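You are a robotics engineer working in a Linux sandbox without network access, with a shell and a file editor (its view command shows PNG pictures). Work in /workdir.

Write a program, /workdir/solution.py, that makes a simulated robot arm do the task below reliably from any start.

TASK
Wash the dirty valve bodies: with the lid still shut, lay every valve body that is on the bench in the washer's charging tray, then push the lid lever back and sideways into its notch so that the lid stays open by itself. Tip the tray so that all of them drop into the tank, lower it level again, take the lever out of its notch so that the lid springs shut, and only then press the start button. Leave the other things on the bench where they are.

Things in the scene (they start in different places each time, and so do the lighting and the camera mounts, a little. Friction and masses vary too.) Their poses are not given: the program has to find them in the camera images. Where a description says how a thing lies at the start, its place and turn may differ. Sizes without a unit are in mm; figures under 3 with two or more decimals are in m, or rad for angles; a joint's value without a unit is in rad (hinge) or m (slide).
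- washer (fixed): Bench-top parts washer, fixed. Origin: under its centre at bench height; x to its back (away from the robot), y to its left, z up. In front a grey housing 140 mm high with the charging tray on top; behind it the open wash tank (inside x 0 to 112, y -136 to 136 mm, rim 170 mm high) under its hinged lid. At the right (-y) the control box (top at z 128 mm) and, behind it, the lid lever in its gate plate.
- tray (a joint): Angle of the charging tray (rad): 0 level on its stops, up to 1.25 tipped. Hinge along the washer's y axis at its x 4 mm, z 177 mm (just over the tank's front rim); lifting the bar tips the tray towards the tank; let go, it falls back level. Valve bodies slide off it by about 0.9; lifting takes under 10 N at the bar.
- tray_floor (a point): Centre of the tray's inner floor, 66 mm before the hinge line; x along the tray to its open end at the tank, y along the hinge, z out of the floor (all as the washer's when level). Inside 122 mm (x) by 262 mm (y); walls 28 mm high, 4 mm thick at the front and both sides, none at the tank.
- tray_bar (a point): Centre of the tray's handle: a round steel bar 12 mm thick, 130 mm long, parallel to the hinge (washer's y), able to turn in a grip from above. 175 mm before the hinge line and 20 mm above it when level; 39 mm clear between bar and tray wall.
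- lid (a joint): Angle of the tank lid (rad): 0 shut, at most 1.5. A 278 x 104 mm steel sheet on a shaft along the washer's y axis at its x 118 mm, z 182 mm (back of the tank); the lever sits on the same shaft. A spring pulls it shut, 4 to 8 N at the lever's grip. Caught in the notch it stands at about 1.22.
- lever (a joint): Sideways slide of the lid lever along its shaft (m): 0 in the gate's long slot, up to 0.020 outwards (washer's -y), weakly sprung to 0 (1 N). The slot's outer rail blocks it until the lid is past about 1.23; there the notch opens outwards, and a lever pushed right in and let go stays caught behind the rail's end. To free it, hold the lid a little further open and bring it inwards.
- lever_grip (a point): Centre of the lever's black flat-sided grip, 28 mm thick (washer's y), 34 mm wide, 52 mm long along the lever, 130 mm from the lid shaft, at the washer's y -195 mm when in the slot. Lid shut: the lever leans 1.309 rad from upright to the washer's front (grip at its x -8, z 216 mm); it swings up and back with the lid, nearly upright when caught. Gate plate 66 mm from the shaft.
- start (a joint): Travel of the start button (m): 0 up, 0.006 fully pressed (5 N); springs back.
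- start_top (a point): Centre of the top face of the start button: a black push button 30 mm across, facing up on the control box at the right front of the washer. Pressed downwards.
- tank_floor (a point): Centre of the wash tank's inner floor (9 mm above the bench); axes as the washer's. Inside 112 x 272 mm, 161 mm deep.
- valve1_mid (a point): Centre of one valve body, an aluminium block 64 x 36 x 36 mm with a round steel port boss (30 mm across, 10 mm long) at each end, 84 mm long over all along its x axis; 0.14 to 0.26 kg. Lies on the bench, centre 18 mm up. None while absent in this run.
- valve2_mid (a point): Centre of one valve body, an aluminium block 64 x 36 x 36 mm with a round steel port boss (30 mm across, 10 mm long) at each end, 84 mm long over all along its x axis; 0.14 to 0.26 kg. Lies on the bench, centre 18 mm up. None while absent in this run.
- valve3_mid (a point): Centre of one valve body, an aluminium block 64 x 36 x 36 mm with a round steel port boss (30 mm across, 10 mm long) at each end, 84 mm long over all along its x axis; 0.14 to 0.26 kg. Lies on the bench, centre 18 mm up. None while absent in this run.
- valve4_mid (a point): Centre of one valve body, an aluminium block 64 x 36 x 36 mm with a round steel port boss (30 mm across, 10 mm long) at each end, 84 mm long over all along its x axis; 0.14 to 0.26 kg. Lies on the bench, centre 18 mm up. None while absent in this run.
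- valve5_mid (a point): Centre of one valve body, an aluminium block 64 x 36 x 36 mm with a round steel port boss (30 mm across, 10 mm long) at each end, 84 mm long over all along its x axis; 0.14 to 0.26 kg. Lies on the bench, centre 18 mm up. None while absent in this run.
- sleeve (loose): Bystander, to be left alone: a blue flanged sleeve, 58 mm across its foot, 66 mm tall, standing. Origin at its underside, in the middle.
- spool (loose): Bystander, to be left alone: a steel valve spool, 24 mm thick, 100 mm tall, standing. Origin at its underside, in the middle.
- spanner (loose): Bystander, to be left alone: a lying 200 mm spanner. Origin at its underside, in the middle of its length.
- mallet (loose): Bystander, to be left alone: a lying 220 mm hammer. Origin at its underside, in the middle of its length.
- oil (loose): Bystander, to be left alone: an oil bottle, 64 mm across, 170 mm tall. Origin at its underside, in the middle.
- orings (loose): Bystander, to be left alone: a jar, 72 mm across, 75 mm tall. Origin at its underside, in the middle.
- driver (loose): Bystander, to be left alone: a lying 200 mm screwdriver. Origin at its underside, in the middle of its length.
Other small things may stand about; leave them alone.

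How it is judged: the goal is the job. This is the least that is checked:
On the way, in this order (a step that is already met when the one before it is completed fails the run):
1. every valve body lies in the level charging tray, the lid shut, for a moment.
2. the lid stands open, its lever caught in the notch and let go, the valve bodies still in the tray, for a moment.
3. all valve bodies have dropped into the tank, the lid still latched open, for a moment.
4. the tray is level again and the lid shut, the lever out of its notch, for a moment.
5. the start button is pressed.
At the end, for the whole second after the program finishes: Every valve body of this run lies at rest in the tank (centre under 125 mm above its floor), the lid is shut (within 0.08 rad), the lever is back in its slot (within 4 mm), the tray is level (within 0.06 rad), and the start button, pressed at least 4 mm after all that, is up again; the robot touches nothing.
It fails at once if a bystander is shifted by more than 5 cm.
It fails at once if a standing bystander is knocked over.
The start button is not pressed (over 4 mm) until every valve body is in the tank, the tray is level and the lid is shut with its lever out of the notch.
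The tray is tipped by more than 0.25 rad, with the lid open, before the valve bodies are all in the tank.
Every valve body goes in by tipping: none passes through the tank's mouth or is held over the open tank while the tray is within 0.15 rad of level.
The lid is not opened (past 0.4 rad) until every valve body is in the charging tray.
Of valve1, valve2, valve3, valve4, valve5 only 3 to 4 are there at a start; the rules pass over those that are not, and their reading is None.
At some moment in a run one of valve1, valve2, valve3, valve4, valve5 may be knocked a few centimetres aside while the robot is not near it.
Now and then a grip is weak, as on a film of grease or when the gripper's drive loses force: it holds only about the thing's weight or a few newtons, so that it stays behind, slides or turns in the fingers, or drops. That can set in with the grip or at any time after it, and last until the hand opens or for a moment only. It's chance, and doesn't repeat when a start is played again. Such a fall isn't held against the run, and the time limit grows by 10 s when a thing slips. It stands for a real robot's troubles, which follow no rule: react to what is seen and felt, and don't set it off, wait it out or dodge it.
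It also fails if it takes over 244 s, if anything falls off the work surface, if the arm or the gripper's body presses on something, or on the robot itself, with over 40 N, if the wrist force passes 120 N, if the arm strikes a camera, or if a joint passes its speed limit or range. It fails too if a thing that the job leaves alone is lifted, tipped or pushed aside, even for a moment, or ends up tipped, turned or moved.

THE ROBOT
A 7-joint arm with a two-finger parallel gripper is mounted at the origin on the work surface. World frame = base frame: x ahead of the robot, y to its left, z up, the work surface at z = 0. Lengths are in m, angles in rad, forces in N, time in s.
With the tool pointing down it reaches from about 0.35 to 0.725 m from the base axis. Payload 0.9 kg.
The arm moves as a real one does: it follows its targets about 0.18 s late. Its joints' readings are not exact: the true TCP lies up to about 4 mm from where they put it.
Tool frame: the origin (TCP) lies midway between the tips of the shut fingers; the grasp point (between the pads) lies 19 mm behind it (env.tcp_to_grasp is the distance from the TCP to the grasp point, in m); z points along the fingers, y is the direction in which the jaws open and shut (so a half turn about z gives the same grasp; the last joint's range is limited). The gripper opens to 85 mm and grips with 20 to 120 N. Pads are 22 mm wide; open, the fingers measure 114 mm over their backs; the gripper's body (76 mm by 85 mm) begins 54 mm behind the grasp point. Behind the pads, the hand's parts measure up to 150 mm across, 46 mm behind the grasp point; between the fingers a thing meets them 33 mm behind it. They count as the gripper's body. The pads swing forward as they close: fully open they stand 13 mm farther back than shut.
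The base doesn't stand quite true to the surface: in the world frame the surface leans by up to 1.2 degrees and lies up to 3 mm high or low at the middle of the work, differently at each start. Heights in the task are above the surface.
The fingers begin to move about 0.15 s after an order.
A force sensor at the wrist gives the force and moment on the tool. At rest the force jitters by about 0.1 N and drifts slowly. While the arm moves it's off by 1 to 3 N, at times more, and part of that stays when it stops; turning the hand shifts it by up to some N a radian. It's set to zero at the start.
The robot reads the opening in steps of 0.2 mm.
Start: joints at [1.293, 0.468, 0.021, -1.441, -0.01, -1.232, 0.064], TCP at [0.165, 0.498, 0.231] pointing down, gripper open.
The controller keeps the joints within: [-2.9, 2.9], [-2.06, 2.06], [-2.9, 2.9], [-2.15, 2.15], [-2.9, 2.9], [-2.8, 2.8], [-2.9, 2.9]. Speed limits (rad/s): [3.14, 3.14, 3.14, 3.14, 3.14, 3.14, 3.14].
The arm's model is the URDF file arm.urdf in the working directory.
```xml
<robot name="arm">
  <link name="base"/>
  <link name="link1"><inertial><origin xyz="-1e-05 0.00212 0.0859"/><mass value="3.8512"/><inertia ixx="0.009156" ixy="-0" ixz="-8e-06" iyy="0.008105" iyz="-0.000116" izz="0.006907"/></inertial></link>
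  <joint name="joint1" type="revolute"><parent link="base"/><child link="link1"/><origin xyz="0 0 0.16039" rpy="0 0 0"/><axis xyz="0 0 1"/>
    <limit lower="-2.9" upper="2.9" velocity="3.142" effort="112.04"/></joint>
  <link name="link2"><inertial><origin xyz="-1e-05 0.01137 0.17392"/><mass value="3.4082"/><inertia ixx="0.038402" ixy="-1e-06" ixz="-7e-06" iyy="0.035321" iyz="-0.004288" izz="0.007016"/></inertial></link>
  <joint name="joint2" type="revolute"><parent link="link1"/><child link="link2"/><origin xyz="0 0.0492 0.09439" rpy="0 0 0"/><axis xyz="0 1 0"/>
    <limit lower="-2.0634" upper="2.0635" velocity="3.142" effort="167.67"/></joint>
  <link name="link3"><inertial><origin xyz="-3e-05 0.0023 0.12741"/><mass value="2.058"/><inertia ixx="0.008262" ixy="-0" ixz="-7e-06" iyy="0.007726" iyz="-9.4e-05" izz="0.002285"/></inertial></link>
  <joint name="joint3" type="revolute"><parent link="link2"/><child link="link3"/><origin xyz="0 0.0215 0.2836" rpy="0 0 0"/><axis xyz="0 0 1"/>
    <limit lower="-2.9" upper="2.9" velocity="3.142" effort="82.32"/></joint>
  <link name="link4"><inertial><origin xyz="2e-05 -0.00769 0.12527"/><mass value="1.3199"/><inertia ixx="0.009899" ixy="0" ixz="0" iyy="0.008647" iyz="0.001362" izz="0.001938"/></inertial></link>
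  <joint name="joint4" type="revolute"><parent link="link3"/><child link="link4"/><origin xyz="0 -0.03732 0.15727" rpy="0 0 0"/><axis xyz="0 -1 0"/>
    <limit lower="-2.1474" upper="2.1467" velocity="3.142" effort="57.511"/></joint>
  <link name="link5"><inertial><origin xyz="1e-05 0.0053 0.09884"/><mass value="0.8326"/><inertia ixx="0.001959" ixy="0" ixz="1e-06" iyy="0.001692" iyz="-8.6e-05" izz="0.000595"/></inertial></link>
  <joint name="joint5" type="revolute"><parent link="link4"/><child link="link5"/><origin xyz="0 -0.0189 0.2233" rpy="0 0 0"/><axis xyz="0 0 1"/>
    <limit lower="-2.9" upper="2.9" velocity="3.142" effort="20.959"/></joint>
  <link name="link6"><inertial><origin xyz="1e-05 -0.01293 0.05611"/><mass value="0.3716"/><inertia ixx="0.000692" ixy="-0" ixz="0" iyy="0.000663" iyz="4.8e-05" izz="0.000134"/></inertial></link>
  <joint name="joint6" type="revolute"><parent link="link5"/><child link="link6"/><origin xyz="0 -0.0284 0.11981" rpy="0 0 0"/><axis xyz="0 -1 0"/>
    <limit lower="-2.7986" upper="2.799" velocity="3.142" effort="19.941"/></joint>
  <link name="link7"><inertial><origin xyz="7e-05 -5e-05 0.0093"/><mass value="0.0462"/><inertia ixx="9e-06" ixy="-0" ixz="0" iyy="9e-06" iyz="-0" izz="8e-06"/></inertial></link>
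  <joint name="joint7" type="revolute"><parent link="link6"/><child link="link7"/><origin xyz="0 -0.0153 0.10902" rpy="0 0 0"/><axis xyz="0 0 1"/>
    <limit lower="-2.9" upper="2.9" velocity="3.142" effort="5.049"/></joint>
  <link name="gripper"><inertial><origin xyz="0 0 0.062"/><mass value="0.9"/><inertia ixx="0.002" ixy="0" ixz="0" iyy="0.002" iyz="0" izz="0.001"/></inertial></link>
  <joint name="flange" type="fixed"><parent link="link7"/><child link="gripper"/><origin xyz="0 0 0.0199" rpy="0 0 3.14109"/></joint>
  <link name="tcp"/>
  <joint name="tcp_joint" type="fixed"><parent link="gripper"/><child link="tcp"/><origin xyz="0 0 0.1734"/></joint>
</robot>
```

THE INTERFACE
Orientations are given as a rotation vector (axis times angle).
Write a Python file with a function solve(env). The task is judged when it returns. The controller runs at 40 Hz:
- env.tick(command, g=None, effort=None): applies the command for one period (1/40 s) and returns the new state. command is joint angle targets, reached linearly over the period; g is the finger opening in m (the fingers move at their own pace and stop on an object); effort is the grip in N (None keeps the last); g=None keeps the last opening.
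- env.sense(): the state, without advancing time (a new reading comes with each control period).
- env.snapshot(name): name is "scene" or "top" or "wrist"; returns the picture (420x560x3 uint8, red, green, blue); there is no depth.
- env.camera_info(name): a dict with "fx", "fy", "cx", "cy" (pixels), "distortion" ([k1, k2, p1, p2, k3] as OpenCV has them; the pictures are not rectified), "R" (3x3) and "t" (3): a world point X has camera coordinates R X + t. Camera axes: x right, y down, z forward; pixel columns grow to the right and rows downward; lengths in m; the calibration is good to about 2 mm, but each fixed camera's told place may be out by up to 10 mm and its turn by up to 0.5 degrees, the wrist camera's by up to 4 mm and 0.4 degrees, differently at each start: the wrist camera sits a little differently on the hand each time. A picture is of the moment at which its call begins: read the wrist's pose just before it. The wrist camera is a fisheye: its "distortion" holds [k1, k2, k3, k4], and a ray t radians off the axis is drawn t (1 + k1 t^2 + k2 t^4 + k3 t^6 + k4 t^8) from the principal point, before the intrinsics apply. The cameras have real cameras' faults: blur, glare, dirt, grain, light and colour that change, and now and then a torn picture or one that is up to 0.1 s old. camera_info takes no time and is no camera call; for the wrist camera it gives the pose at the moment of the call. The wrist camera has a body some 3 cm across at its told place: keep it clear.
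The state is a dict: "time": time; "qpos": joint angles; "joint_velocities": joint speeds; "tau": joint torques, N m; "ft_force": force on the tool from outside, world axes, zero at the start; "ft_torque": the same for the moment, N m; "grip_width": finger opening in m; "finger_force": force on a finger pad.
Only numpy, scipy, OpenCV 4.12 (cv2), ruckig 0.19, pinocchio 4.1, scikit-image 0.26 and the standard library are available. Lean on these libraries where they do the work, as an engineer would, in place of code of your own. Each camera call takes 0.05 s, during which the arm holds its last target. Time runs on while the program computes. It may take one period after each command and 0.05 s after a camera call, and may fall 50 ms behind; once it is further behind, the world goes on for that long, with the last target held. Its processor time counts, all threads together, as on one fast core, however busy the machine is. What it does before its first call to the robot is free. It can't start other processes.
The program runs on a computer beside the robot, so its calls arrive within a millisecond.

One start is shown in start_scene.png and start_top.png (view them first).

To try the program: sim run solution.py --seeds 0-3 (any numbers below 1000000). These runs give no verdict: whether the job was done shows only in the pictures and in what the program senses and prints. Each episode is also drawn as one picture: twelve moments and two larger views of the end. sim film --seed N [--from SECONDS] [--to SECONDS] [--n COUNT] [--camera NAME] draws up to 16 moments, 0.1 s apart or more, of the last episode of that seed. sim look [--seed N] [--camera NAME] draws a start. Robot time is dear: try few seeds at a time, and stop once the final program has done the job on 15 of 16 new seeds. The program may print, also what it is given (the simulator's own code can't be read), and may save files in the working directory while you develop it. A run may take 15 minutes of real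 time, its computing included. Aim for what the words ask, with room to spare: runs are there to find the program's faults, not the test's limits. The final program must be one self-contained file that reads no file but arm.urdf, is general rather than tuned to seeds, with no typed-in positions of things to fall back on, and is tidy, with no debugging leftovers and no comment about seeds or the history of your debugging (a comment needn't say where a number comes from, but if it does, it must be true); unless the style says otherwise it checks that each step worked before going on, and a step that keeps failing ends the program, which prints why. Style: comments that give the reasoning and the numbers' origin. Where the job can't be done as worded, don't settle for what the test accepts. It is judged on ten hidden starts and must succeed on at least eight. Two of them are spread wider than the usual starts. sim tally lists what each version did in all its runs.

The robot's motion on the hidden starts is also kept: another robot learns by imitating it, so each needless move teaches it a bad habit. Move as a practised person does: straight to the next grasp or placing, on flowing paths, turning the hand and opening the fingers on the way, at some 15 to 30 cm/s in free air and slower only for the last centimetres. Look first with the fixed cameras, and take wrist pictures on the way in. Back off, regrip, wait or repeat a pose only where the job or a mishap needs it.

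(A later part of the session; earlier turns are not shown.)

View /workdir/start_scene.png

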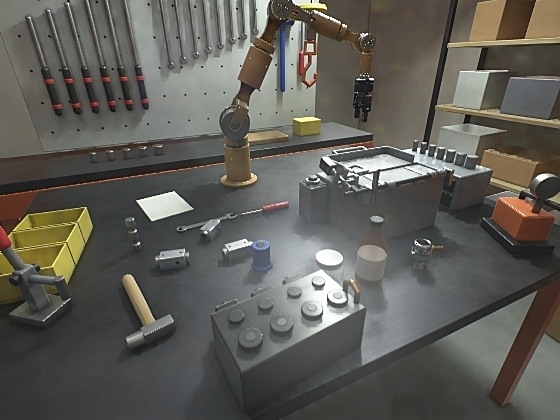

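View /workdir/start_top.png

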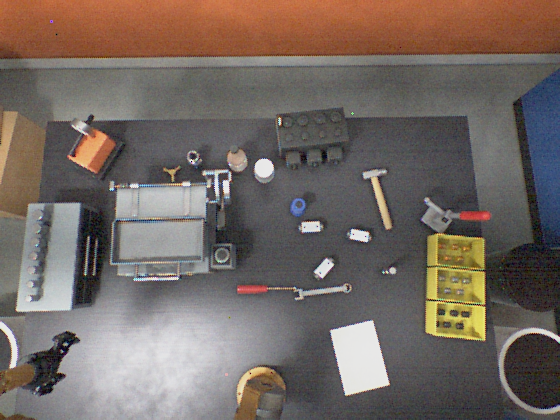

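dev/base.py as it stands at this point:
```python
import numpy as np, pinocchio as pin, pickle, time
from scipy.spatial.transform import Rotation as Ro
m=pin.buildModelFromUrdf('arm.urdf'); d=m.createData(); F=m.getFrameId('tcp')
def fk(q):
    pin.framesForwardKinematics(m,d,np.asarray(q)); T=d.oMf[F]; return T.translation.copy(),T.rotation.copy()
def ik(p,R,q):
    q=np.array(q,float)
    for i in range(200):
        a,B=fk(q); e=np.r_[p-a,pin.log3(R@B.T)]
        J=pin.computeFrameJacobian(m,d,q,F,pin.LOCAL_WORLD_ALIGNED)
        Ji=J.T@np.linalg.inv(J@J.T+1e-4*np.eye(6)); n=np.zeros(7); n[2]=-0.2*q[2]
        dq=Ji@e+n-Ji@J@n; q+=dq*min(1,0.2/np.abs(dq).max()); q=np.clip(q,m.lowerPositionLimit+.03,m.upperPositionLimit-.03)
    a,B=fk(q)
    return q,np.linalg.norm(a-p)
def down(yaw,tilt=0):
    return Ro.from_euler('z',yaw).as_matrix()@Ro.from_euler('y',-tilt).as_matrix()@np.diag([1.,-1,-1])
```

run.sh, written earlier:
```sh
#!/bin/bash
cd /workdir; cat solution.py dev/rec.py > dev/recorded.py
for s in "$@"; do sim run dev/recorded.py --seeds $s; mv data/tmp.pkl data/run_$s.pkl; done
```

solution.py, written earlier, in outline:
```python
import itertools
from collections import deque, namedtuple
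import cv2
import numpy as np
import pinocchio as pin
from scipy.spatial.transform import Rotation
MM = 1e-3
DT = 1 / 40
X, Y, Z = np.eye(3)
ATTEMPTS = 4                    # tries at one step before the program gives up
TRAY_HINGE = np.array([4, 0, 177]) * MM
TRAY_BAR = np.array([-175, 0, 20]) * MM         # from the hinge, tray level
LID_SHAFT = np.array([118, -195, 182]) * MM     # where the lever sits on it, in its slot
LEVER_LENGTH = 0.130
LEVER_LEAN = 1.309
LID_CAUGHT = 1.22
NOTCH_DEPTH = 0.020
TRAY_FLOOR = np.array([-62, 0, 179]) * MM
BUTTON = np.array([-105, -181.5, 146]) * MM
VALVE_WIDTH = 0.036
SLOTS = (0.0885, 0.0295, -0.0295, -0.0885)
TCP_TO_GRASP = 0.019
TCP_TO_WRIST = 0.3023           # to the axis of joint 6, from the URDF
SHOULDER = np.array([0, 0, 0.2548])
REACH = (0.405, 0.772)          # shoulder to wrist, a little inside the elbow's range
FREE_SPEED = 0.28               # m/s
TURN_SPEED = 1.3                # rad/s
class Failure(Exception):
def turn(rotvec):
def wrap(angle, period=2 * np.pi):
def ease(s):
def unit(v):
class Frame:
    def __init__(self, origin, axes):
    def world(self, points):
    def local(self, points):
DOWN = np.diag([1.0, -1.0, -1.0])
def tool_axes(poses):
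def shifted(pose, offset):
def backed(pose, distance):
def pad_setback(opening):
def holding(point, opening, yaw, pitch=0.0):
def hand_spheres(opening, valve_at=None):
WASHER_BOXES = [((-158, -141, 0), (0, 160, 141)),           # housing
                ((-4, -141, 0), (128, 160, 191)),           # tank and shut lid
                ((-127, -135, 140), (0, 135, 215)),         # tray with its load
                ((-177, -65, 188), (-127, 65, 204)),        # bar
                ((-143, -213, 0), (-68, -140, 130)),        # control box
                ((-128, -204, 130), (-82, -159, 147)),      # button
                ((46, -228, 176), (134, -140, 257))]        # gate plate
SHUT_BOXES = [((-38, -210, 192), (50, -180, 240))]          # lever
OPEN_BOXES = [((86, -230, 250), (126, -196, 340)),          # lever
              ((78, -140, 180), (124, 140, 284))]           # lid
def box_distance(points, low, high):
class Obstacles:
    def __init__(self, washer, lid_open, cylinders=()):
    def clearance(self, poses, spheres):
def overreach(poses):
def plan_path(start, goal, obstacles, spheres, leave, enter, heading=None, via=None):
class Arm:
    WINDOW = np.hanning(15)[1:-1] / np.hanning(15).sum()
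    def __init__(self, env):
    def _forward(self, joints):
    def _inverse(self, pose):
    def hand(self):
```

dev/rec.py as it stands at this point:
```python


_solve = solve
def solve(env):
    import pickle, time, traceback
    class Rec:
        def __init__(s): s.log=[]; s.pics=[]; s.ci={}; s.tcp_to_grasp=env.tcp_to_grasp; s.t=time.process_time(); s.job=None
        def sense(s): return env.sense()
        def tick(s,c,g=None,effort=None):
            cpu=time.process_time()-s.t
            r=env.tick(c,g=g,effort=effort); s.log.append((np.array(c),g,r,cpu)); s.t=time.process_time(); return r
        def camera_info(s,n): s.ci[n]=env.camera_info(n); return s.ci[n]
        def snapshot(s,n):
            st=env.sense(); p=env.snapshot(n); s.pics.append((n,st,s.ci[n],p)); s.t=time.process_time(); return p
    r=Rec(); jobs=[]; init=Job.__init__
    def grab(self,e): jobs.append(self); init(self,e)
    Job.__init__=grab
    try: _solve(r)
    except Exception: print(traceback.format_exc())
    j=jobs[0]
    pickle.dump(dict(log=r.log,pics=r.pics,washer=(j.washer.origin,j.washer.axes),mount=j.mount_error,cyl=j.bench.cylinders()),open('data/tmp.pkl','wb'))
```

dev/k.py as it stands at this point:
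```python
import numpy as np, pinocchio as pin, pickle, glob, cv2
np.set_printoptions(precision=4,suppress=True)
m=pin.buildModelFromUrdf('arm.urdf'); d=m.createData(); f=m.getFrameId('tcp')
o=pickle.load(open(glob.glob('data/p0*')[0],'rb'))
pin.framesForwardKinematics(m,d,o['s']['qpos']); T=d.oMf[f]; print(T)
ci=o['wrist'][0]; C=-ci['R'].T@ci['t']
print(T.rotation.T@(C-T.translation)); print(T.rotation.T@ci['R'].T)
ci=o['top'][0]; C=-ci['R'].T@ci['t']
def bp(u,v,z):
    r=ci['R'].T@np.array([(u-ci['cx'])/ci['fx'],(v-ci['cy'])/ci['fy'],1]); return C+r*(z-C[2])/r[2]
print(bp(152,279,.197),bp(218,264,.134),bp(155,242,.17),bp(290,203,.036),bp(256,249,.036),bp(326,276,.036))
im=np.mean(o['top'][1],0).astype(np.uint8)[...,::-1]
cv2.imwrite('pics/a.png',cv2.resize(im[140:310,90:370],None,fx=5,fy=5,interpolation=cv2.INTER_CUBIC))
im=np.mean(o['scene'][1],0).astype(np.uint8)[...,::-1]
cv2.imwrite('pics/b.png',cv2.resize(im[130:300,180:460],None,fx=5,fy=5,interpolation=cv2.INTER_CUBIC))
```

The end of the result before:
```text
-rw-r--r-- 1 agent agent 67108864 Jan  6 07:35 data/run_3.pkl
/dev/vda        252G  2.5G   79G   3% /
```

```bash
cd /workdir; python - <<'E'
s=open('dev/rec.py').read()
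s=s.replace("pics=r.pics,","pics=[(a,b,c,cv2.imencode('.jpg',d,[cv2.IMWRITE_JPEG_QUALITY,96])[1]) for a,b,c,d in r.pics],")
open('dev/rec.py','w').write(s)
E
dev/run.sh 11
cat > dev/plot.py <<'E'
import sys,pickle,numpy as np,cv2
sys.path.insert(0,'dev'); from base import fk
def plot(seed,t0,t1,out='pics/a.png'):
    D=pickle.load(open(f'data/run_{seed}.pkl','rb')); L=[x for x in D['log'] if t0<=x[2]['time']<=t1]; o,A=D['washer']
    t=np.array([x[2]['time'] for x in L]); F=np.array([x[2]['ft_force'] for x in L])@A
    P=np.array([fk(x[2]['qpos'])[0] for x in L]); C=np.array([fk(x[0])[0] for x in L])
    v=np.r_[0,np.linalg.norm(np.diff(P,axis=0),axis=1)/np.diff(t)]
    rows=[('F xyz',F),('pos mm',(P-o)@A*1e3),('speed',v[:,None]),('width mm, finger N',np.array([[x[2]['grip_width']*1e3,x[2]['finger_force']] for x in L])),('cpu ms',np.array([[x[3]*1e3] for x in L]))]
    W,H=1600,230; ims=[]
    for n,Yv in rows:
        im=np.full((H,W,3),255,np.uint8); lo,hi=Yv.min(),Yv.max()+1e-6
        for s in np.arange(np.ceil(t0),t1,1 if t1-t0<35 else 5): x=int((s-t0)/(t1-t0)*W); cv2.line(im,(x,0),(x,H),(225,225,225)); cv2.putText(im,f'{s:.0f}',(x,H-3),0,.4,(0,0,0))
        st=10**np.floor(np.log10((hi-lo)/2)); st*=2 if (hi-lo)/st>10 else 1
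        for g in np.arange(np.ceil(lo/st)*st,hi,st): y=int(H-12-(g-lo)/(hi-lo)*(H-24)); cv2.line(im,(0,y),(W,y),(225,225,225)); cv2.putText(im,f'{g:.3g}',(0,y),0,.4,(0,0,0))
        for k in range(Yv.shape[1]): cv2.polylines(im,[np.c_[(t-t0)/(t1-t0)*W,H-12-(Yv[:,k]-lo)/(hi-lo)*(H-24)].astype(np.int32)],False,[(0,0,255),(0,160,0),(255,0,0)][k],1,cv2.LINE_AA)
        cv2.putText(im,n,(60,14),0,.55,(0,0,0)); ims.append(im)
    cv2.imwrite(out,np.vstack(ims))
if __name__=='__main__': plot(sys.argv[1],float(sys.argv[2]),float(sys.argv[3]),*sys.argv[4:])
E
python dev/plot.py 11 0 34 pics/a.png; python dev/plot.py 11 34 64 pics/b.png
```

View /workdir/pics/a.png

View /workdir/pics/b.png

```text
seed 11: ran (61.95 s, 0.65 s of it while the program computed)
  peaks (forces smoothed over 0.04 s; joint_speed as a share of its limit): {'wrist_N': 51.99, 'joint_speed': 0.73}
  printed:
       5.5 s  valve at [ 0.6029 -0.3293  0.0344] yaw -0.52 err 0.0008 grasp -0.52 0 0 [ 0.     0.    -0.008] gap 0.037
      11.0 s  touch True at -0.0047 width 0.034933
      15.3 s  valve at [ 0.5688 -0.4325  0.0354] yaw -0.54 err 0.0009 grasp -0.54 0 0 [ 0.     0.    -0.008] gap 0.068
      20.7 s  touch True at -0.0046 width 0.034933
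      24.0 s  valve at [ 0.3694 -0.2502  0.038 ] yaw 1.37 err 0.0011 grasp 1.36 0 0 [ 0.     0.    -0.008] gap 0.082
      28.4 s  touch True at 0.0004 width 0.03474
      31.4 s  valve at [0.6032 0.0174 0.0388] yaw 0.21 err 0.0012 grasp 0.23 0.4 0.4 [0.01  0.    0.008] gap 0.006
      35.5 s  touch True at 0.0021 width 0.035898
      35.7 s  lever [0.6, 0.1] washer [ 0.56548345  0.20986055 -0.00200423] [-0.01789918 -0.00080451 -0.090529  ] 7
      37.8 s  grip 0.027599000000000002
      40.3 s  out
      41.5 s  caught
      45.0 s  grip 0.010808
      47.4 s  tipped
      49.6 s  level
      53.3 s  grip 0.027599000000000002
      55.7 s  shut
      59.1 s  pressed -0.0064
seed 11 drawn, picture: /workdir/pics/film_17_11.png
1 run
```

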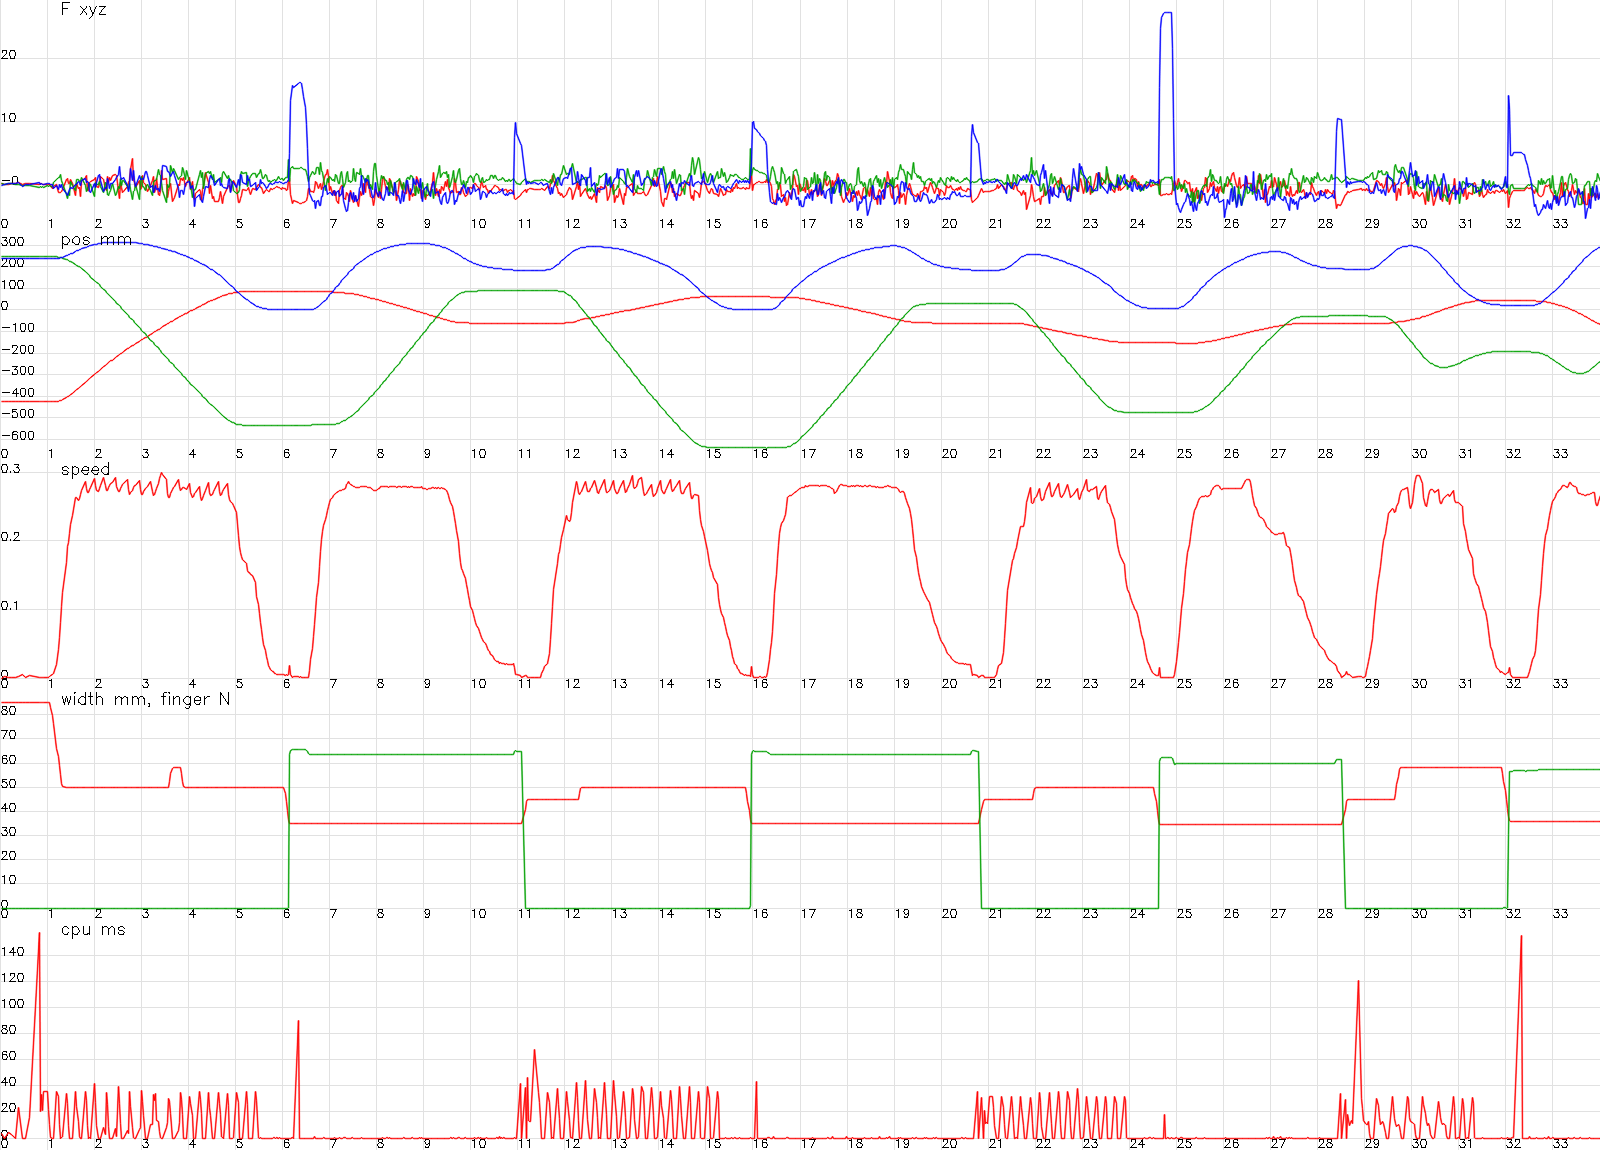

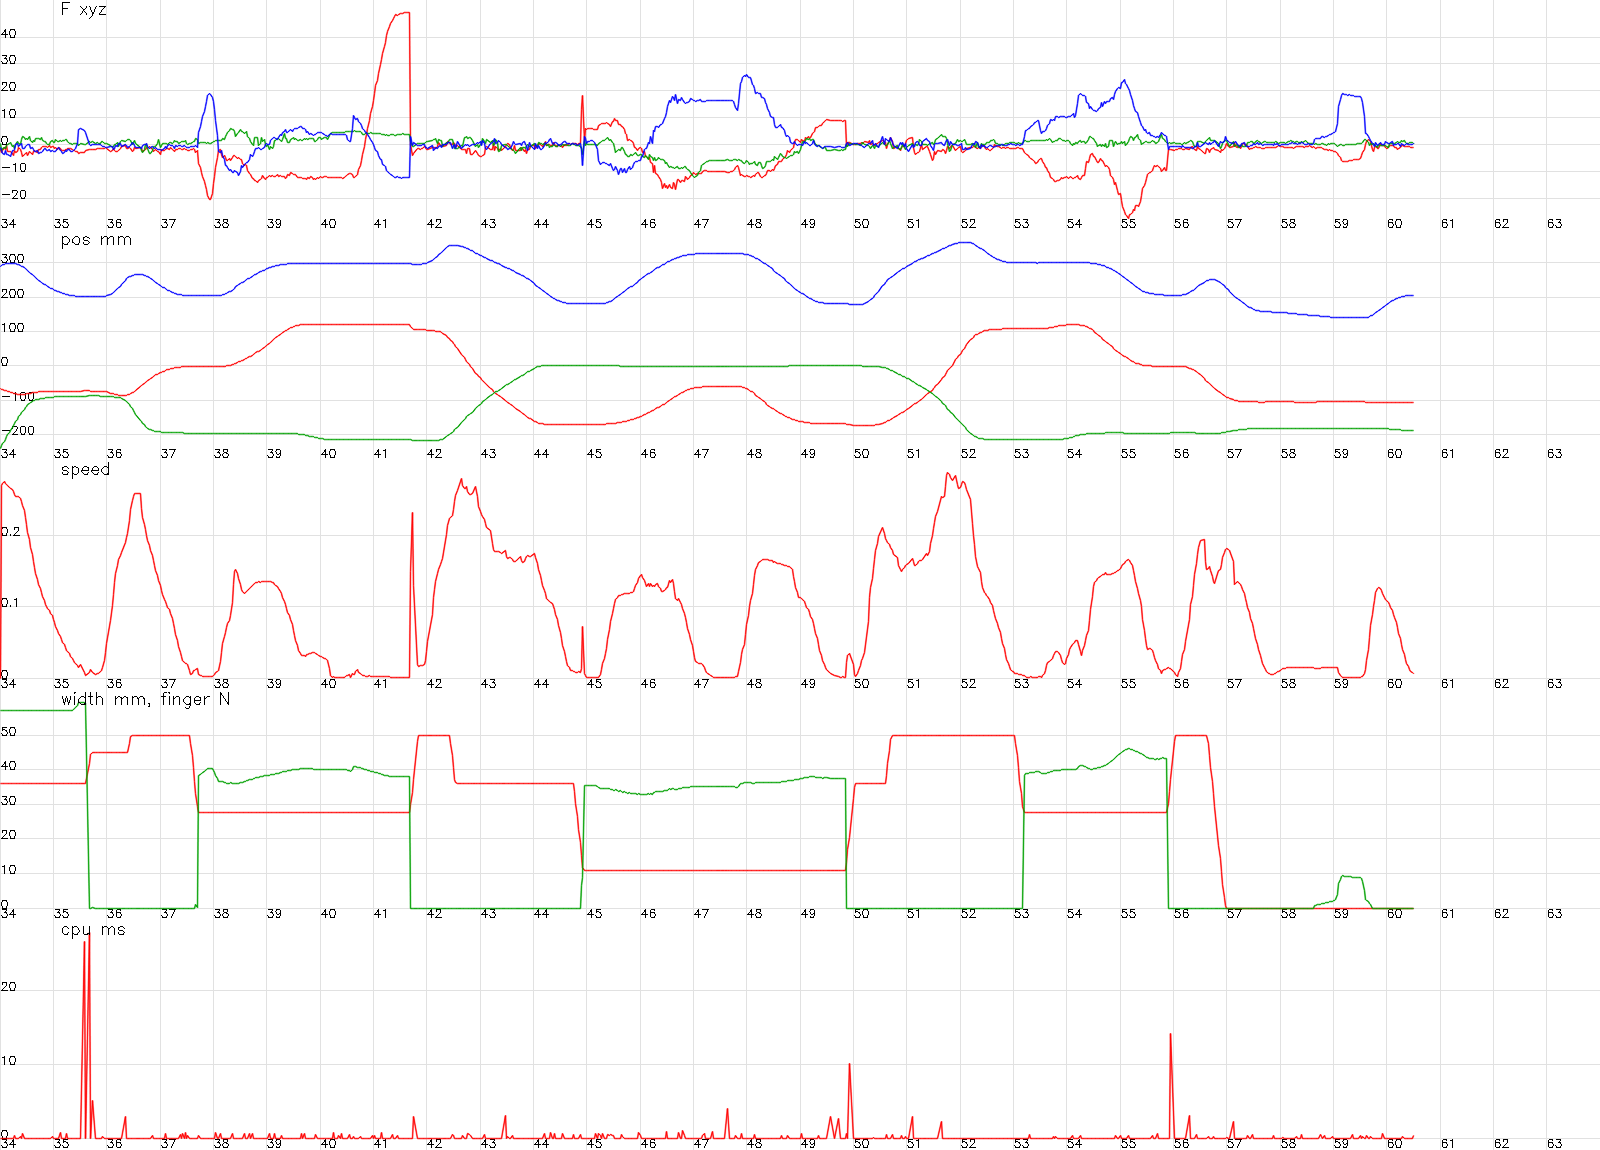

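```bash
cd /workdir; cat > dev/pics.py <<'E'
import sys,pickle,numpy as np,cv2
D=pickle.load(open(f'data/run_{sys.argv[1]}.pkl','rb')); ims=[]
for a in sys.argv[2:]:
    c={'w':'wrist','t':'top','s':'scene'}[a[0]]; t=float(a[1:]); p=min((p for p in D['pics'] if p[0]==c),key=lambda p:abs(p[1]['time']-t))
    im=cv2.imdecode(p[3],1)[...,::-1].copy()
    if c=='top': im=cv2.resize(im[120:330,70:350],(560,420),interpolation=cv2.INTER_CUBIC)
    if c=='scene': im=cv2.resize(im[90:300,230:510],(560,420),interpolation=cv2.INTER_CUBIC)
    cv2.putText(im,f"{c} {p[1]['time']:.1f}",(5,20),0,.7,(0,0,255),2); ims.append(im)
while len(ims)%3: ims.append(ims[0]*0)
cv2.imwrite('pics/a.png',np.vstack([np.hstack(ims[i:i+3]) for i in range(0,len(ims),3)]))
E
python dev/pics.py 11 w29.3 w29.6 t28.5 w36 w36.4 w42.4 w43 w43.7 w47.5 w49.7 w50.6 w51.1 t49.7 w56.4 w56.9
```

View /workdir/pics/a.png

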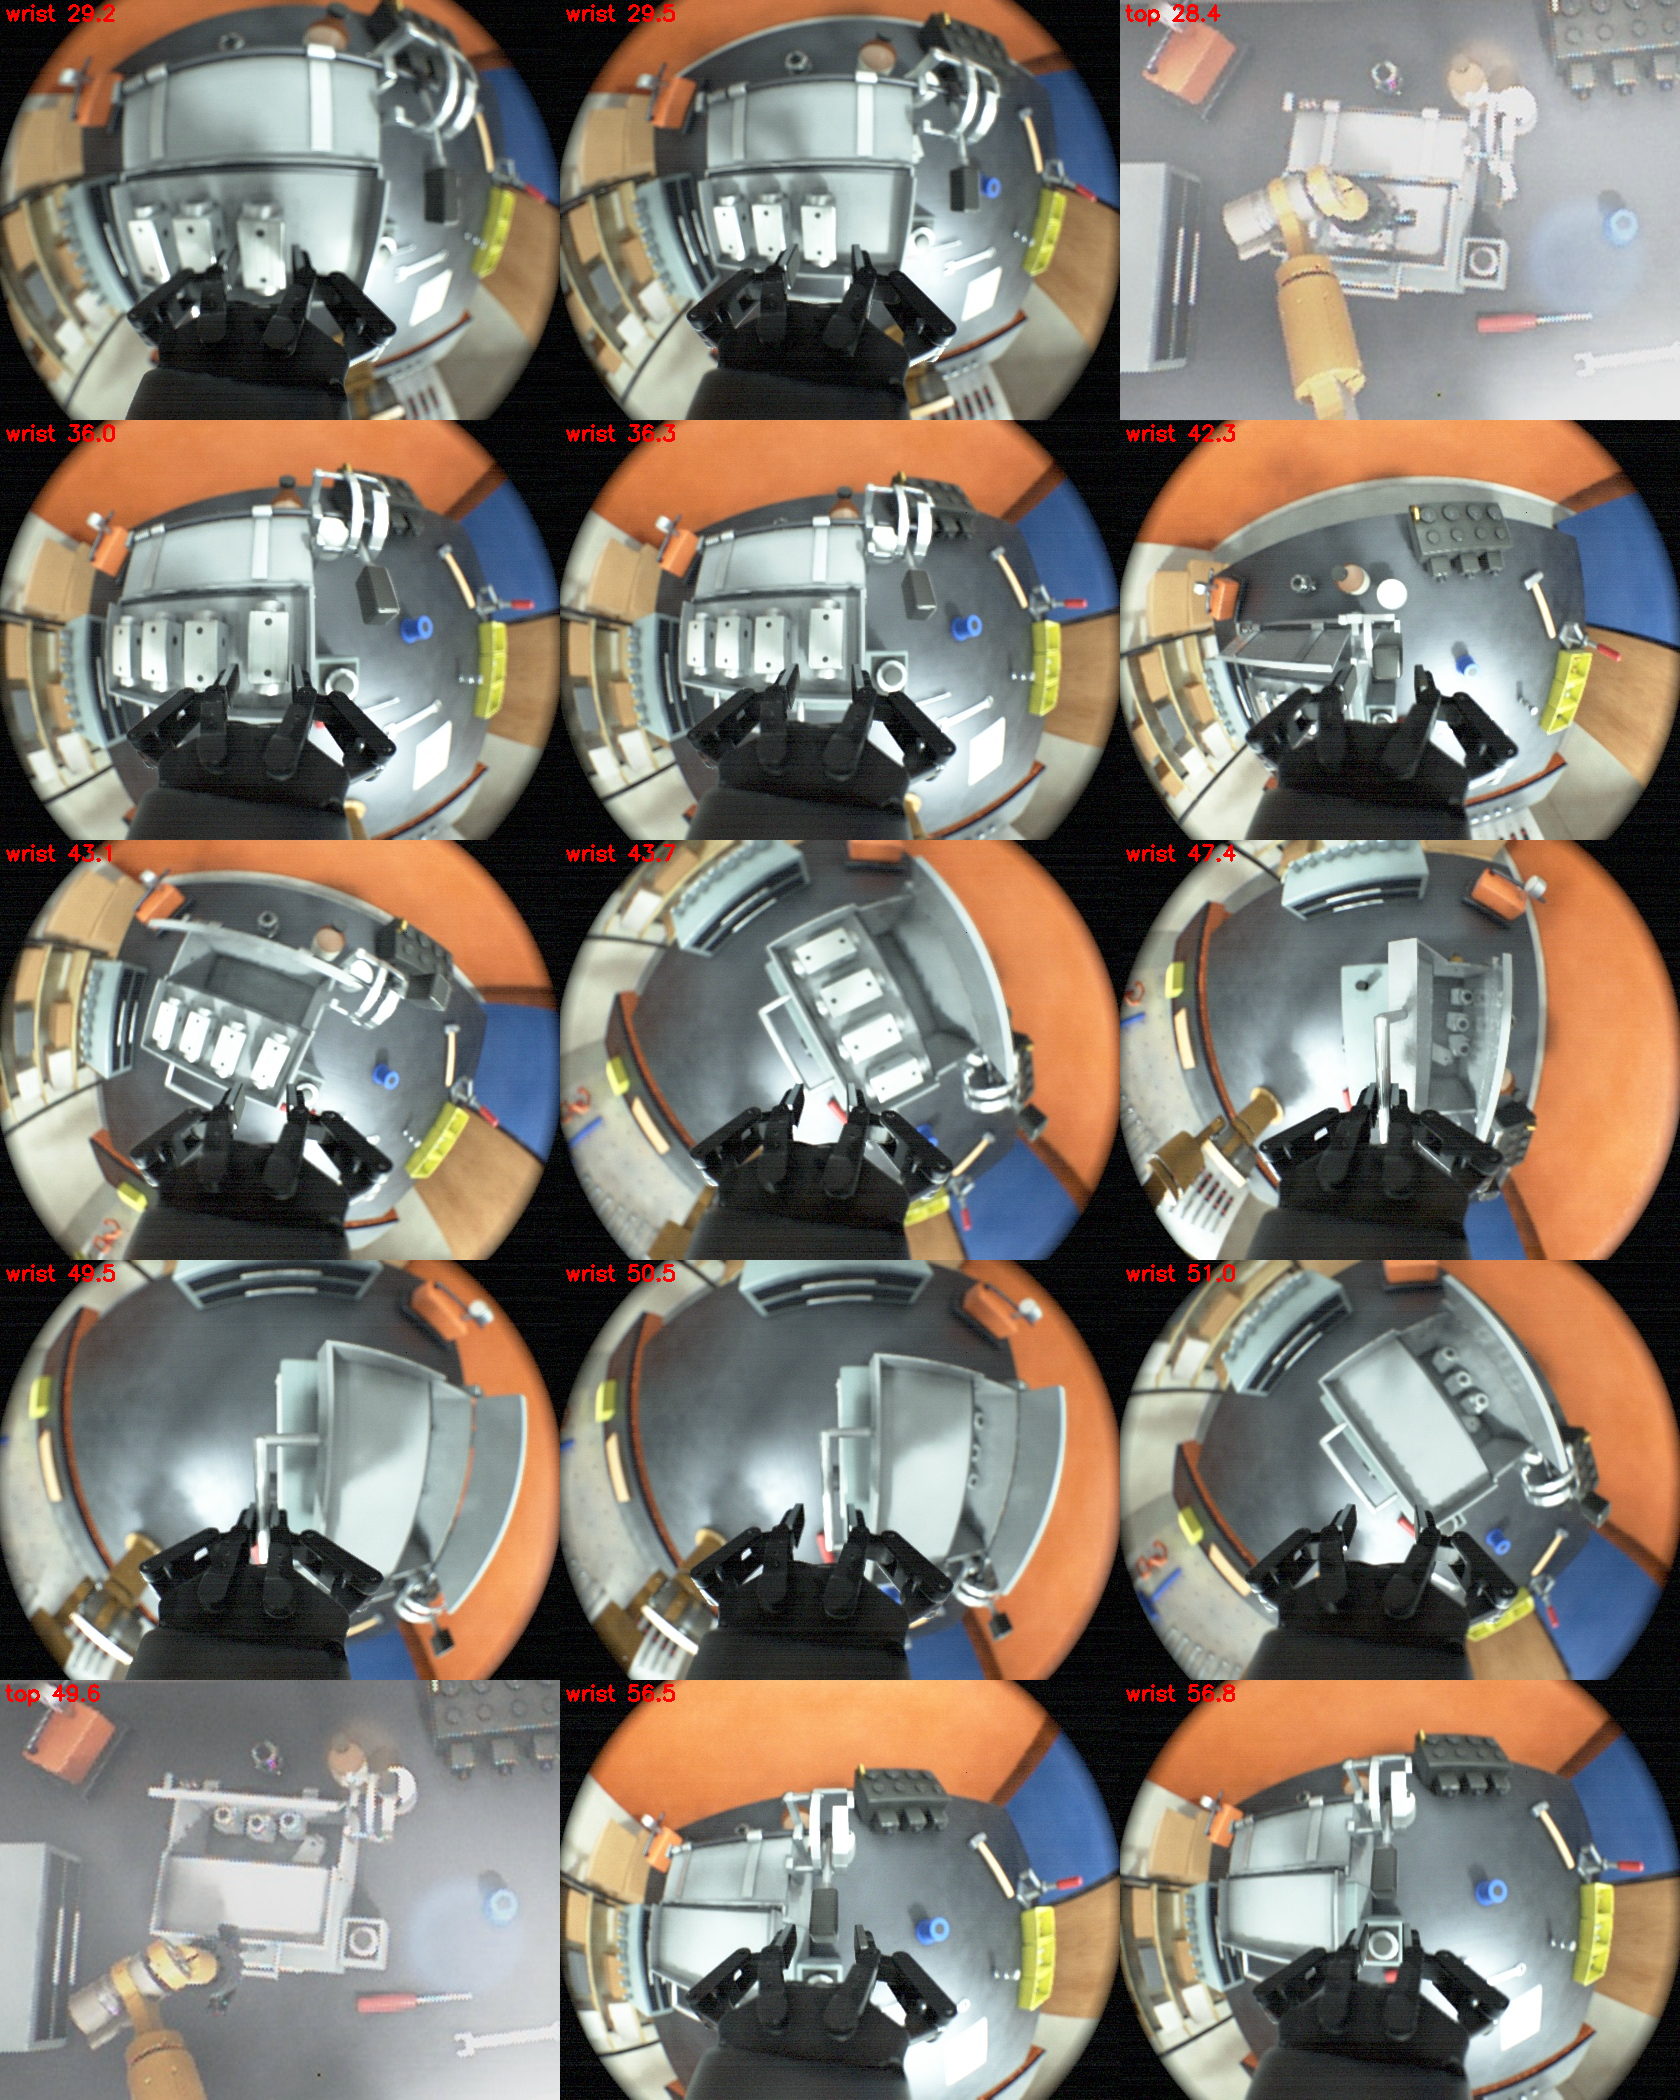

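```bash
cd /workdir; cat > dev/replay.py <<'E'
import sys,pickle; sys.path[:0]=['.','dev']
from solution import *
from base import fk
cv2.setNumThreads(1); np.set_printoptions(precision=2,suppress=True,linewidth=170)
def load(seed):
    D=pickle.load(open(f'data/run_{seed}.pkl','rb')); W=Frame(*D['washer']); V=[]
    for n,st,ci,p in D['pics']:
        v=View(cv2.imdecode(p,1),ci,st['time'],n=='wrist'); h=Frame(*fk(st['qpos'])); sp=hand_spheres(st['grip_width'])
        if n=='wrist': v.centre+=h.axes@D['mount']; sp=sp[:-1]
        v.hide_spheres(h.world(sp[:,:3]),sp[:,3]); v.name=n; V.append(v)
    return D,W,V
E
cat > dev/t8.py <<'E'
from replay import *
D,W,V=load(sys.argv[1])
cells=W.world(grid((-.17,.16),(-.19,.19),.214,CELL))
R=turn(1.22*Y)
OPEN=np.vstack([line((8,-139,177),(8,139,177),EITHER,12),mirrored(line((10,139,175),(105,139,175),EITHER,6))])
OPEN=np.hstack([(OPEN[:,:3]-LID_SHAFT)@R.T+LID_SHAFT,OPEN[:,3:6]@R.T,OPEN[:,6:]])
for v in V:
    if v.name=='scene' or (v.fisheye and np.linalg.norm(W.local(v.centre)[:2]-[-.06,0])>.27): continue
    sc,y=valve_scores(v,cells); sc=sc*sample(v.clear,v.project(cells))
    F,q=fit_edges([v],W,TRAY_EDGES,(12,4) if v.fisheye else (5,3),LEVEL if v.fisheye else FLAT)
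    tight=(.001,)*3+(1e-4,)*3
    print(v.name,f'{v.time:.1f} tray {q:.2f} {np.linalg.norm(F.origin-W.origin)*1e3:.0f} shut {fit_edges([v],F,LID_EDGES,(4,),tight)[1]:.2f} open {fit_edges([v],F,OPEN,(4,),tight)[1]:.2f}',[(round(float(sc[a]),2),*np.round(W.local(cells[a])[:2]*1e3).astype(int).tolist()) for a in peaks(sc,13,.6)])
for c,g,s,_ in D['log'][-130:-40:2]: print(round(s['time'],2),round(W.local(fk(s['qpos'])[0])[2]*1e3,1),s['ft_force'],round(s['finger_force'],1))
E
cd dev; cd ..; PYTHONPATH=dev python dev/t8.py 11
```

```text
Traceback (most recent call last):
  File "/workdir/dev/t8.py", line 1, in <module>
    from replay import *
  File "/workdir/dev/replay.py", line 2, in <module>
    from solution import *
  File "/workdir/solution.py", line 14, in <module>
    import cv2
ModuleNotFoundError: No module named 'cv2'
```

```bash
cd /workdir; echo $PYTHONPATH; python dev/t8.py 11
```

```text
top 0.2 tray 0.60 8 shut 0.57 open 0.28 [(0.72, -149, 86), (0.65, -149, -106)]
top 0.2 tray 0.67 9 shut 0.59 open 0.32 [(0.74, -149, 86), (0.72, -149, -106), (0.61, 43, 104)]
top 0.3 tray 0.65 9 shut 0.57 open 0.27 [(0.74, -149, 86), (0.74, -149, -106)]
wrist 2.1 tray 0.61 3 shut 0.68 open 0.17 [(0.75, 22, 125)]
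wrist 2.4 tray 0.65 2 shut 0.68 open 0.23 [(0.86, -140, -85), (0.76, 28, 116), (0.66, -143, -40)]
wrist 2.6 tray 0.68 1 shut 0.65 open 0.32 [(0.8, -137, 89), (0.74, 34, 107), (0.73, -140, -94)]
wrist 2.9 tray 0.65 1 shut 0.63 open 0.19 [(0.75, -104, -142), (0.71, -149, 14)]
wrist 3.1 tray 0.63 0 shut 0.67 open 0.20 [(0.74, 43, -112), (0.74, 112, -157), (0.73, 40, 86), (0.62, 52, -73), (0.61, -29, -145)]
wrist 3.5 tray 0.65 0 shut 0.64 open 0.29 [(0.68, 49, -127), (0.6, -101, 128)]
top 11.0 tray 0.60 9 shut 0.50 open 0.33 [(0.74, -149, 86), (0.68, -149, -106), (0.62, -101, 101)]
wrist 11.4 tray 0.38 7 shut 0.58 open 0.26 [(0.77, -62, 86), (0.74, 52, -55), (0.65, -56, -19), (0.6, -125, -70)]
wrist 11.6 tray 0.38 7 shut 0.58 open 0.25 [(0.78, -59, 89), (0.75, 52, -55), (0.63, -56, -19), (0.63, -59, 2), (0.6, -125, -70), (0.6, -32, -127)]
wrist 11.8 tray 0.40 9 shut 0.59 open 0.27 [(0.84, 55, 110), (0.76, -59, 86), (0.69, 64, -61), (0.69, -62, -148)]
wrist 12.0 tray 0.46 6 shut 0.63 open 0.24 [(0.81, 55, 110), (0.74, -59, 86), (0.65, 52, -82)]
wrist 12.2 tray 0.49 6 shut 0.61 open 0.34 [(0.73, 61, 83), (0.71, -59, 86), (0.69, -38, 89), (0.65, 64, -91)]
wrist 12.4 tray 0.57 10 shut 0.57 open 0.31 [(0.8, 55, 92), (0.78, -50, 77), (0.71, 64, -109)]
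wrist 12.6 tray 0.68 3 shut 0.65 open 0.42 [(0.85, -65, 83), (0.78, 55, -109), (0.73, 52, 92), (0.64, 127, -151), (0.62, -2, -157)]
wrist 12.8 tray 0.62 6 shut 0.57 open 0.49 [(0.85, -62, 80), (0.81, 55, -118), (0.74, -83, 161)]
wrist 13.0 tray 0.68 4 shut 0.60 open 0.31 [(0.83, -62, 80), (0.69, -80, 134), (0.68, 43, -130), (0.66, 64, -127)]
top 20.7 tray 0.64 9 shut 0.46 open 0.29 [(0.75, -149, -106)]
wrist 21.0 tray 0.54 7 shut 0.52 open 0.31 [(0.79, -56, 29), (0.73, 61, -67), (0.72, -56, -46), (0.7, -62, -145), (0.69, -35, 80)]
wrist 21.2 tray 0.54 6 shut 0.52 open 0.30 [(0.79, -59, 29), (0.73, 61, -67), (0.72, -56, -46), (0.69, -35, 80), (0.68, -62, -145)]
wrist 21.4 tray 0.56 9 shut 0.52 open 0.30 [(0.77, -65, 29), (0.73, -59, -49), (0.7, -38, 83), (0.69, 55, -73)]
wrist 21.6 tray 0.51 6 shut 0.59 open 0.26 [(0.78, -53, 86), (0.7, 55, 98), (0.68, -62, -58), (0.67, -77, 29), (0.64, 61, -76)]
wrist 21.8 tray 0.57 5 shut 0.62 open 0.27 [(0.86, -59, 26), (0.83, -65, 86), (0.72, 52, -100), (0.69, 52, 95)]
wrist 22.0 tray 0.63 2 shut 0.58 open 0.30 [(0.88, -65, 26), (0.83, -77, 83), (0.74, 49, 89), (0.71, 49, -46), (0.67, -128, -76), (0.63, 61, -106), (0.62, 127, -151)]
wrist 22.2 tray 0.66 2 shut 0.67 open 0.25 [(0.88, -65, 26), (0.86, -68, 83), (0.8, 55, -112), (0.69, -128, -133), (0.68, 46, 80), (0.68, 112, -151), (0.65, -92, 152), (0.63, 49, -70), (0.61, -11, -157)]
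wrist 22.4 tray 0.54 1 shut 0.65 open 0.34 [(0.86, -68, 23), (0.85, -65, 77), (0.66, 52, -121), (0.66, 43, 5), (0.63, -134, -103), (0.63, -68, -76), (0.63, -47, -40)]
wrist 22.6 tray 0.59 3 shut 0.63 open 0.00 [(0.84, -68, 20), (0.81, -65, 74)]
wrist 22.8 tray 0.53 5 shut 0.62 open 0.00 [(0.81, 28, -139), (0.79, -65, 17), (0.69, -68, 71), (0.63, 22, -85), (0.61, -89, -154)]
wrist 23.0 tray 0.50 4 shut 0.00 open 0.00 [(0.67, -122, -1), (0.62, -56, -130), (0.61, 22, -160)]
top 28.4 tray 0.45 9 shut 0.42 open 0.29 [(0.71, -149, -106)]
wrist 28.9 tray 0.52 5 shut 0.61 open 0.25 [(0.86, -59, 83), (0.84, -38, -79), (0.78, -59, -28), (0.71, -68, 131), (0.69, -41, 29), (0.66, 52, -82), (0.65, 52, -55), (0.64, 61, -16), (0.61, 43, 83)]
wrist 29.2 tray 0.52 5 shut 0.62 open 0.26 [(0.85, -65, 83), (0.84, -35, -79), (0.79, -74, -31), (0.74, -41, 29), (0.67, -68, 131), (0.66, 52, -58), (0.65, 43, 83), (0.64, 52, -82), (0.6, 64, -16)]
wrist 29.5 tray 0.59 3 shut 0.60 open 0.27 [(0.84, -65, 86), (0.84, -65, -31), (0.83, -65, 26), (0.75, 52, -43), (0.71, 52, 89), (0.69, -38, -82)]
wrist 29.8 tray 0.60 4 shut 0.61 open 0.33 [(0.87, -65, 26), (0.86, -65, -34), (0.85, -68, 83), (0.8, 61, -118), (0.72, -95, 164), (0.7, -44, -94), (0.69, 49, 83), (0.61, 37, -52)]
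wrist 30.2 tray 0.59 2 shut 0.62 open 0.37 [(0.84, -77, -34), (0.84, -65, 23), (0.84, -62, 77), (0.77, 52, -133), (0.64, -41, -103), (0.63, -77, -154)]
top 35.5 tray 0.58 8 shut 0.57 open 0.32 [(0.77, -56, -31), (0.76, -74, 86), (0.75, -71, 29), (0.69, -149, 86), (0.62, -149, -130)]
wrist 35.7 tray 0.62 2 shut 0.62 open 0.27 [(0.88, -56, 23), (0.87, -68, 80), (0.83, -53, -94), (0.79, -53, -31), (0.76, 31, -112), (0.66, 40, 71), (0.63, -113, 125)]
wrist 36.0 tray 0.61 2 shut 0.61 open 0.26 [(0.88, -56, 23), (0.85, -68, 80), (0.84, -53, -94), (0.84, -56, -31), (0.69, 40, 71), (0.65, 40, -115), (0.62, -113, 125)]
wrist 36.3 tray 0.64 2 shut 0.65 open 0.27 [(0.92, -56, -94), (0.87, -65, 23), (0.87, -65, 80), (0.86, -65, -31), (0.81, 37, -115), (0.71, 31, 77), (0.6, -86, -1)]
wrist 36.5 tray 0.68 2 shut 0.59 open 0.31 [(0.9, -68, -34), (0.88, -65, 23), (0.88, -65, 77), (0.68, -56, -97), (0.68, 34, -121), (0.63, 40, 74), (0.6, 61, -58)]
wrist 42.6 tray 0.51 14 shut 0.32 open 0.44 [(0.84, -62, 80), (0.76, -74, 167), (0.68, 97, -169), (0.67, -44, 17), (0.65, 106, 86)]
wrist 42.9 tray 0.57 6 shut 0.55 open 0.57 [(0.85, -65, -34), (0.84, -65, 26), (0.82, -62, 80), (0.7, -68, 134), (0.65, 40, 86), (0.65, 94, 83), (0.64, -56, -97), (0.63, 88, -106), (0.61, -83, -145)]
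wrist 43.1 tray 0.68 1 shut 0.30 open 0.56 [(0.86, -65, 26), (0.86, -59, -94), (0.85, -68, -31), (0.84, -68, 83), (0.71, -134, -115), (0.7, 118, -157), (0.67, 88, -49), (0.65, 121, -100), (0.6, 85, 8)]
wrist 43.4 tray 0.63 2 shut 0.33 open 0.44 [(0.87, -56, -91), (0.85, -68, 86), (0.84, -65, 26), (0.83, -68, -31), (0.66, -68, -142)]
wrist 43.7 tray 0.64 2 shut 0.39 open 0.41 [(0.9, -68, 86), (0.89, -65, -28), (0.88, -62, 29), (0.88, -59, -91), (0.62, -137, -25)]
wrist 44.0 tray 0.64 3 shut 0.41 open 0.44 [(0.93, -62, -28), (0.92, -65, 29), (0.92, -65, 89), (0.63, -38, -91)]
wrist 47.4 tray 0.29 21 shut 0.11 open 0.21 [(0.75, -44, 131), (0.63, -44, -4), (0.61, 112, -136), (0.61, -20, -61)]
top 47.5 tray 0.18 20 shut 0.34 open 0.41 [(0.62, -41, -79), (0.61, 97, 92), (0.61, 10, -148), (0.61, 85, -97)]
wrist 49.5 tray 0.47 4 shut 0.48 open 0.47 [(0.75, -140, 95)]
top 49.6 tray 0.58 7 shut 0.31 open 0.39 [(0.65, -149, -106), (0.64, -149, -37), (0.63, 49, 110), (0.62, 82, -163), (0.61, 85, -97)]
wrist 49.9 tray 0.46 5 shut 0.48 open 0.37 [(0.71, -140, 95)]
wrist 50.2 tray 0.46 5 shut 0.52 open 0.43 [(0.7, -143, 95), (0.68, -143, 35)]
wrist 50.5 tray 0.50 2 shut 0.53 open 0.52 [(0.67, 1, -106), (0.66, -140, 17)]
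wrist 50.8 tray 0.64 1 shut 0.43 open 0.51 [(0.63, -140, -10)]
wrist 51.0 tray 0.66 1 shut 0.36 open 0.47 []
wrist 51.3 tray 0.63 1 shut 0.32 open 0.43 [(0.62, 127, -157)]
wrist 51.6 tray 0.69 28 shut 0.32 open 0.38 [(0.66, 112, -121), (0.64, 109, -79)]
wrist 51.9 tray 0.54 7 shut 0.53 open 0.54 [(0.68, 88, -64), (0.66, 88, -115), (0.65, -71, 134)]
wrist 52.1 tray 0.52 14 shut 0.32 open 0.38 [(0.8, 97, -166), (0.72, -53, 128), (0.65, -92, 167), (0.61, 112, 92)]
wrist 56.0 tray 0.62 4 shut 0.61 open 0.24 [(0.82, 49, -136), (0.81, 46, 44)]
wrist 56.2 tray 0.62 5 shut 0.62 open 0.23 [(0.83, 49, -136), (0.8, 46, 44)]
wrist 56.5 tray 0.63 4 shut 0.61 open 0.24 [(0.8, 46, 53), (0.75, 49, -136), (0.63, 112, 146)]
wrist 56.8 tray 0.59 3 shut 0.59 open 0.21 [(0.76, 46, -136), (0.63, 40, 59), (0.63, 112, 155), (0.62, -116, 110)]
wrist 57.0 tray 0.60 4 shut 0.64 open 0.17 [(0.84, 34, -136), (0.72, 40, 47), (0.65, -89, -154)]
57.27 186.6 [-0.48  0.25  0.25] 0.0
57.33 180.7 [ 0.28 -0.56  0.91] 0.0
57.38 175.3 [-0.14 -0.42 -0.64] 0.0
57.42 170.6 [-1.55  1.04 -0.63] 0.0
57.48 166.6 [-1.21  1.14 -0.34] 0.0
57.52 163.3 [-0.94  0.69 -0.05] 0.0
57.58 160.8 [-0.87  1.51  0.72] 0.0
57.62 159.0 [-0.93  1.04  0.28] 0.0
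57.67 157.9 [-1.38  1.05 -0.25] 0.0
57.73 157.3 [-1.03  1.14  0.2 ] 0.0
57.77 156.9 [-1.06  0.99  0.17] 0.0
57.83 156.6 [-0.93  0.8   0.12] 0.0
57.88 156.4 [-0.8   1.   -0.16] 0.0
57.92 156.0 [-0.98  1.25 -0.06] 0.0
57.98 155.6 [-0.25  0.57 -0.21] 0.0
58.02 155.0 [-0.63  0.9  -0.07] 0.0
58.08 154.3 [-0.92  0.81  0.24] 0.0
58.12 153.6 [-1.09  0.81  0.2 ] 0.0
58.17 152.9 [-1.05  1.36  0.25] 0.0
58.23 152.2 [-0.99  1.38  0.64] 0.0
58.27 151.4 [-1.07  1.05  0.32] 0.0
58.33 150.7 [-0.43  1.13  0.16] 0.0
58.38 149.9 [-0.64  0.78  0.33] 0.0
58.42 149.2 [-0.69  0.75  0.66] 0.0
58.48 148.5 [-0.46  1.7   0.22] 0.0
58.52 147.7 [-0.58  0.62  0.33] 0.0
58.58 147.0 [-0.59  0.46  0.01] 0.0
58.62 146.2 [-0.8   0.37  0.37] 0.0
58.67 145.6 [-1.26  0.43  2.2 ] 0.8
58.73 144.9 [-0.91  0.13  2.29] 1.0
58.77 144.2 [-1.15  0.74  3.05] 1.2
58.83 143.5 [-1.64  0.37  2.82] 1.4
58.88 142.8 [-1.95  0.11  3.  ] 1.6
58.92 142.0 [-1.92  0.42  3.88] 1.8
58.98 141.3 [-2.16  0.69  4.26] 2.0
59.02 140.6 [-2.33  0.71  4.67] 2.2
59.08 139.8 [-3.16 -0.26  7.83] 3.9
59.12 139.6 [-4.79  0.76 16.86] 8.2
59.17 139.5 [-6.34  0.67 19.  ] 9.4
59.23 139.5 [-6.13  0.85 18.69] 9.1
59.27 139.5 [-6.15  1.   18.43] 9.1
59.33 139.6 [-5.77  0.94 18.38] 9.0
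59.38 139.5 [-5.54  1.06 18.14] 8.9
59.42 139.6 [-5.46  1.04 17.99] 8.8
59.48 139.6 [-5.41  1.14 17.81] 8.7
```

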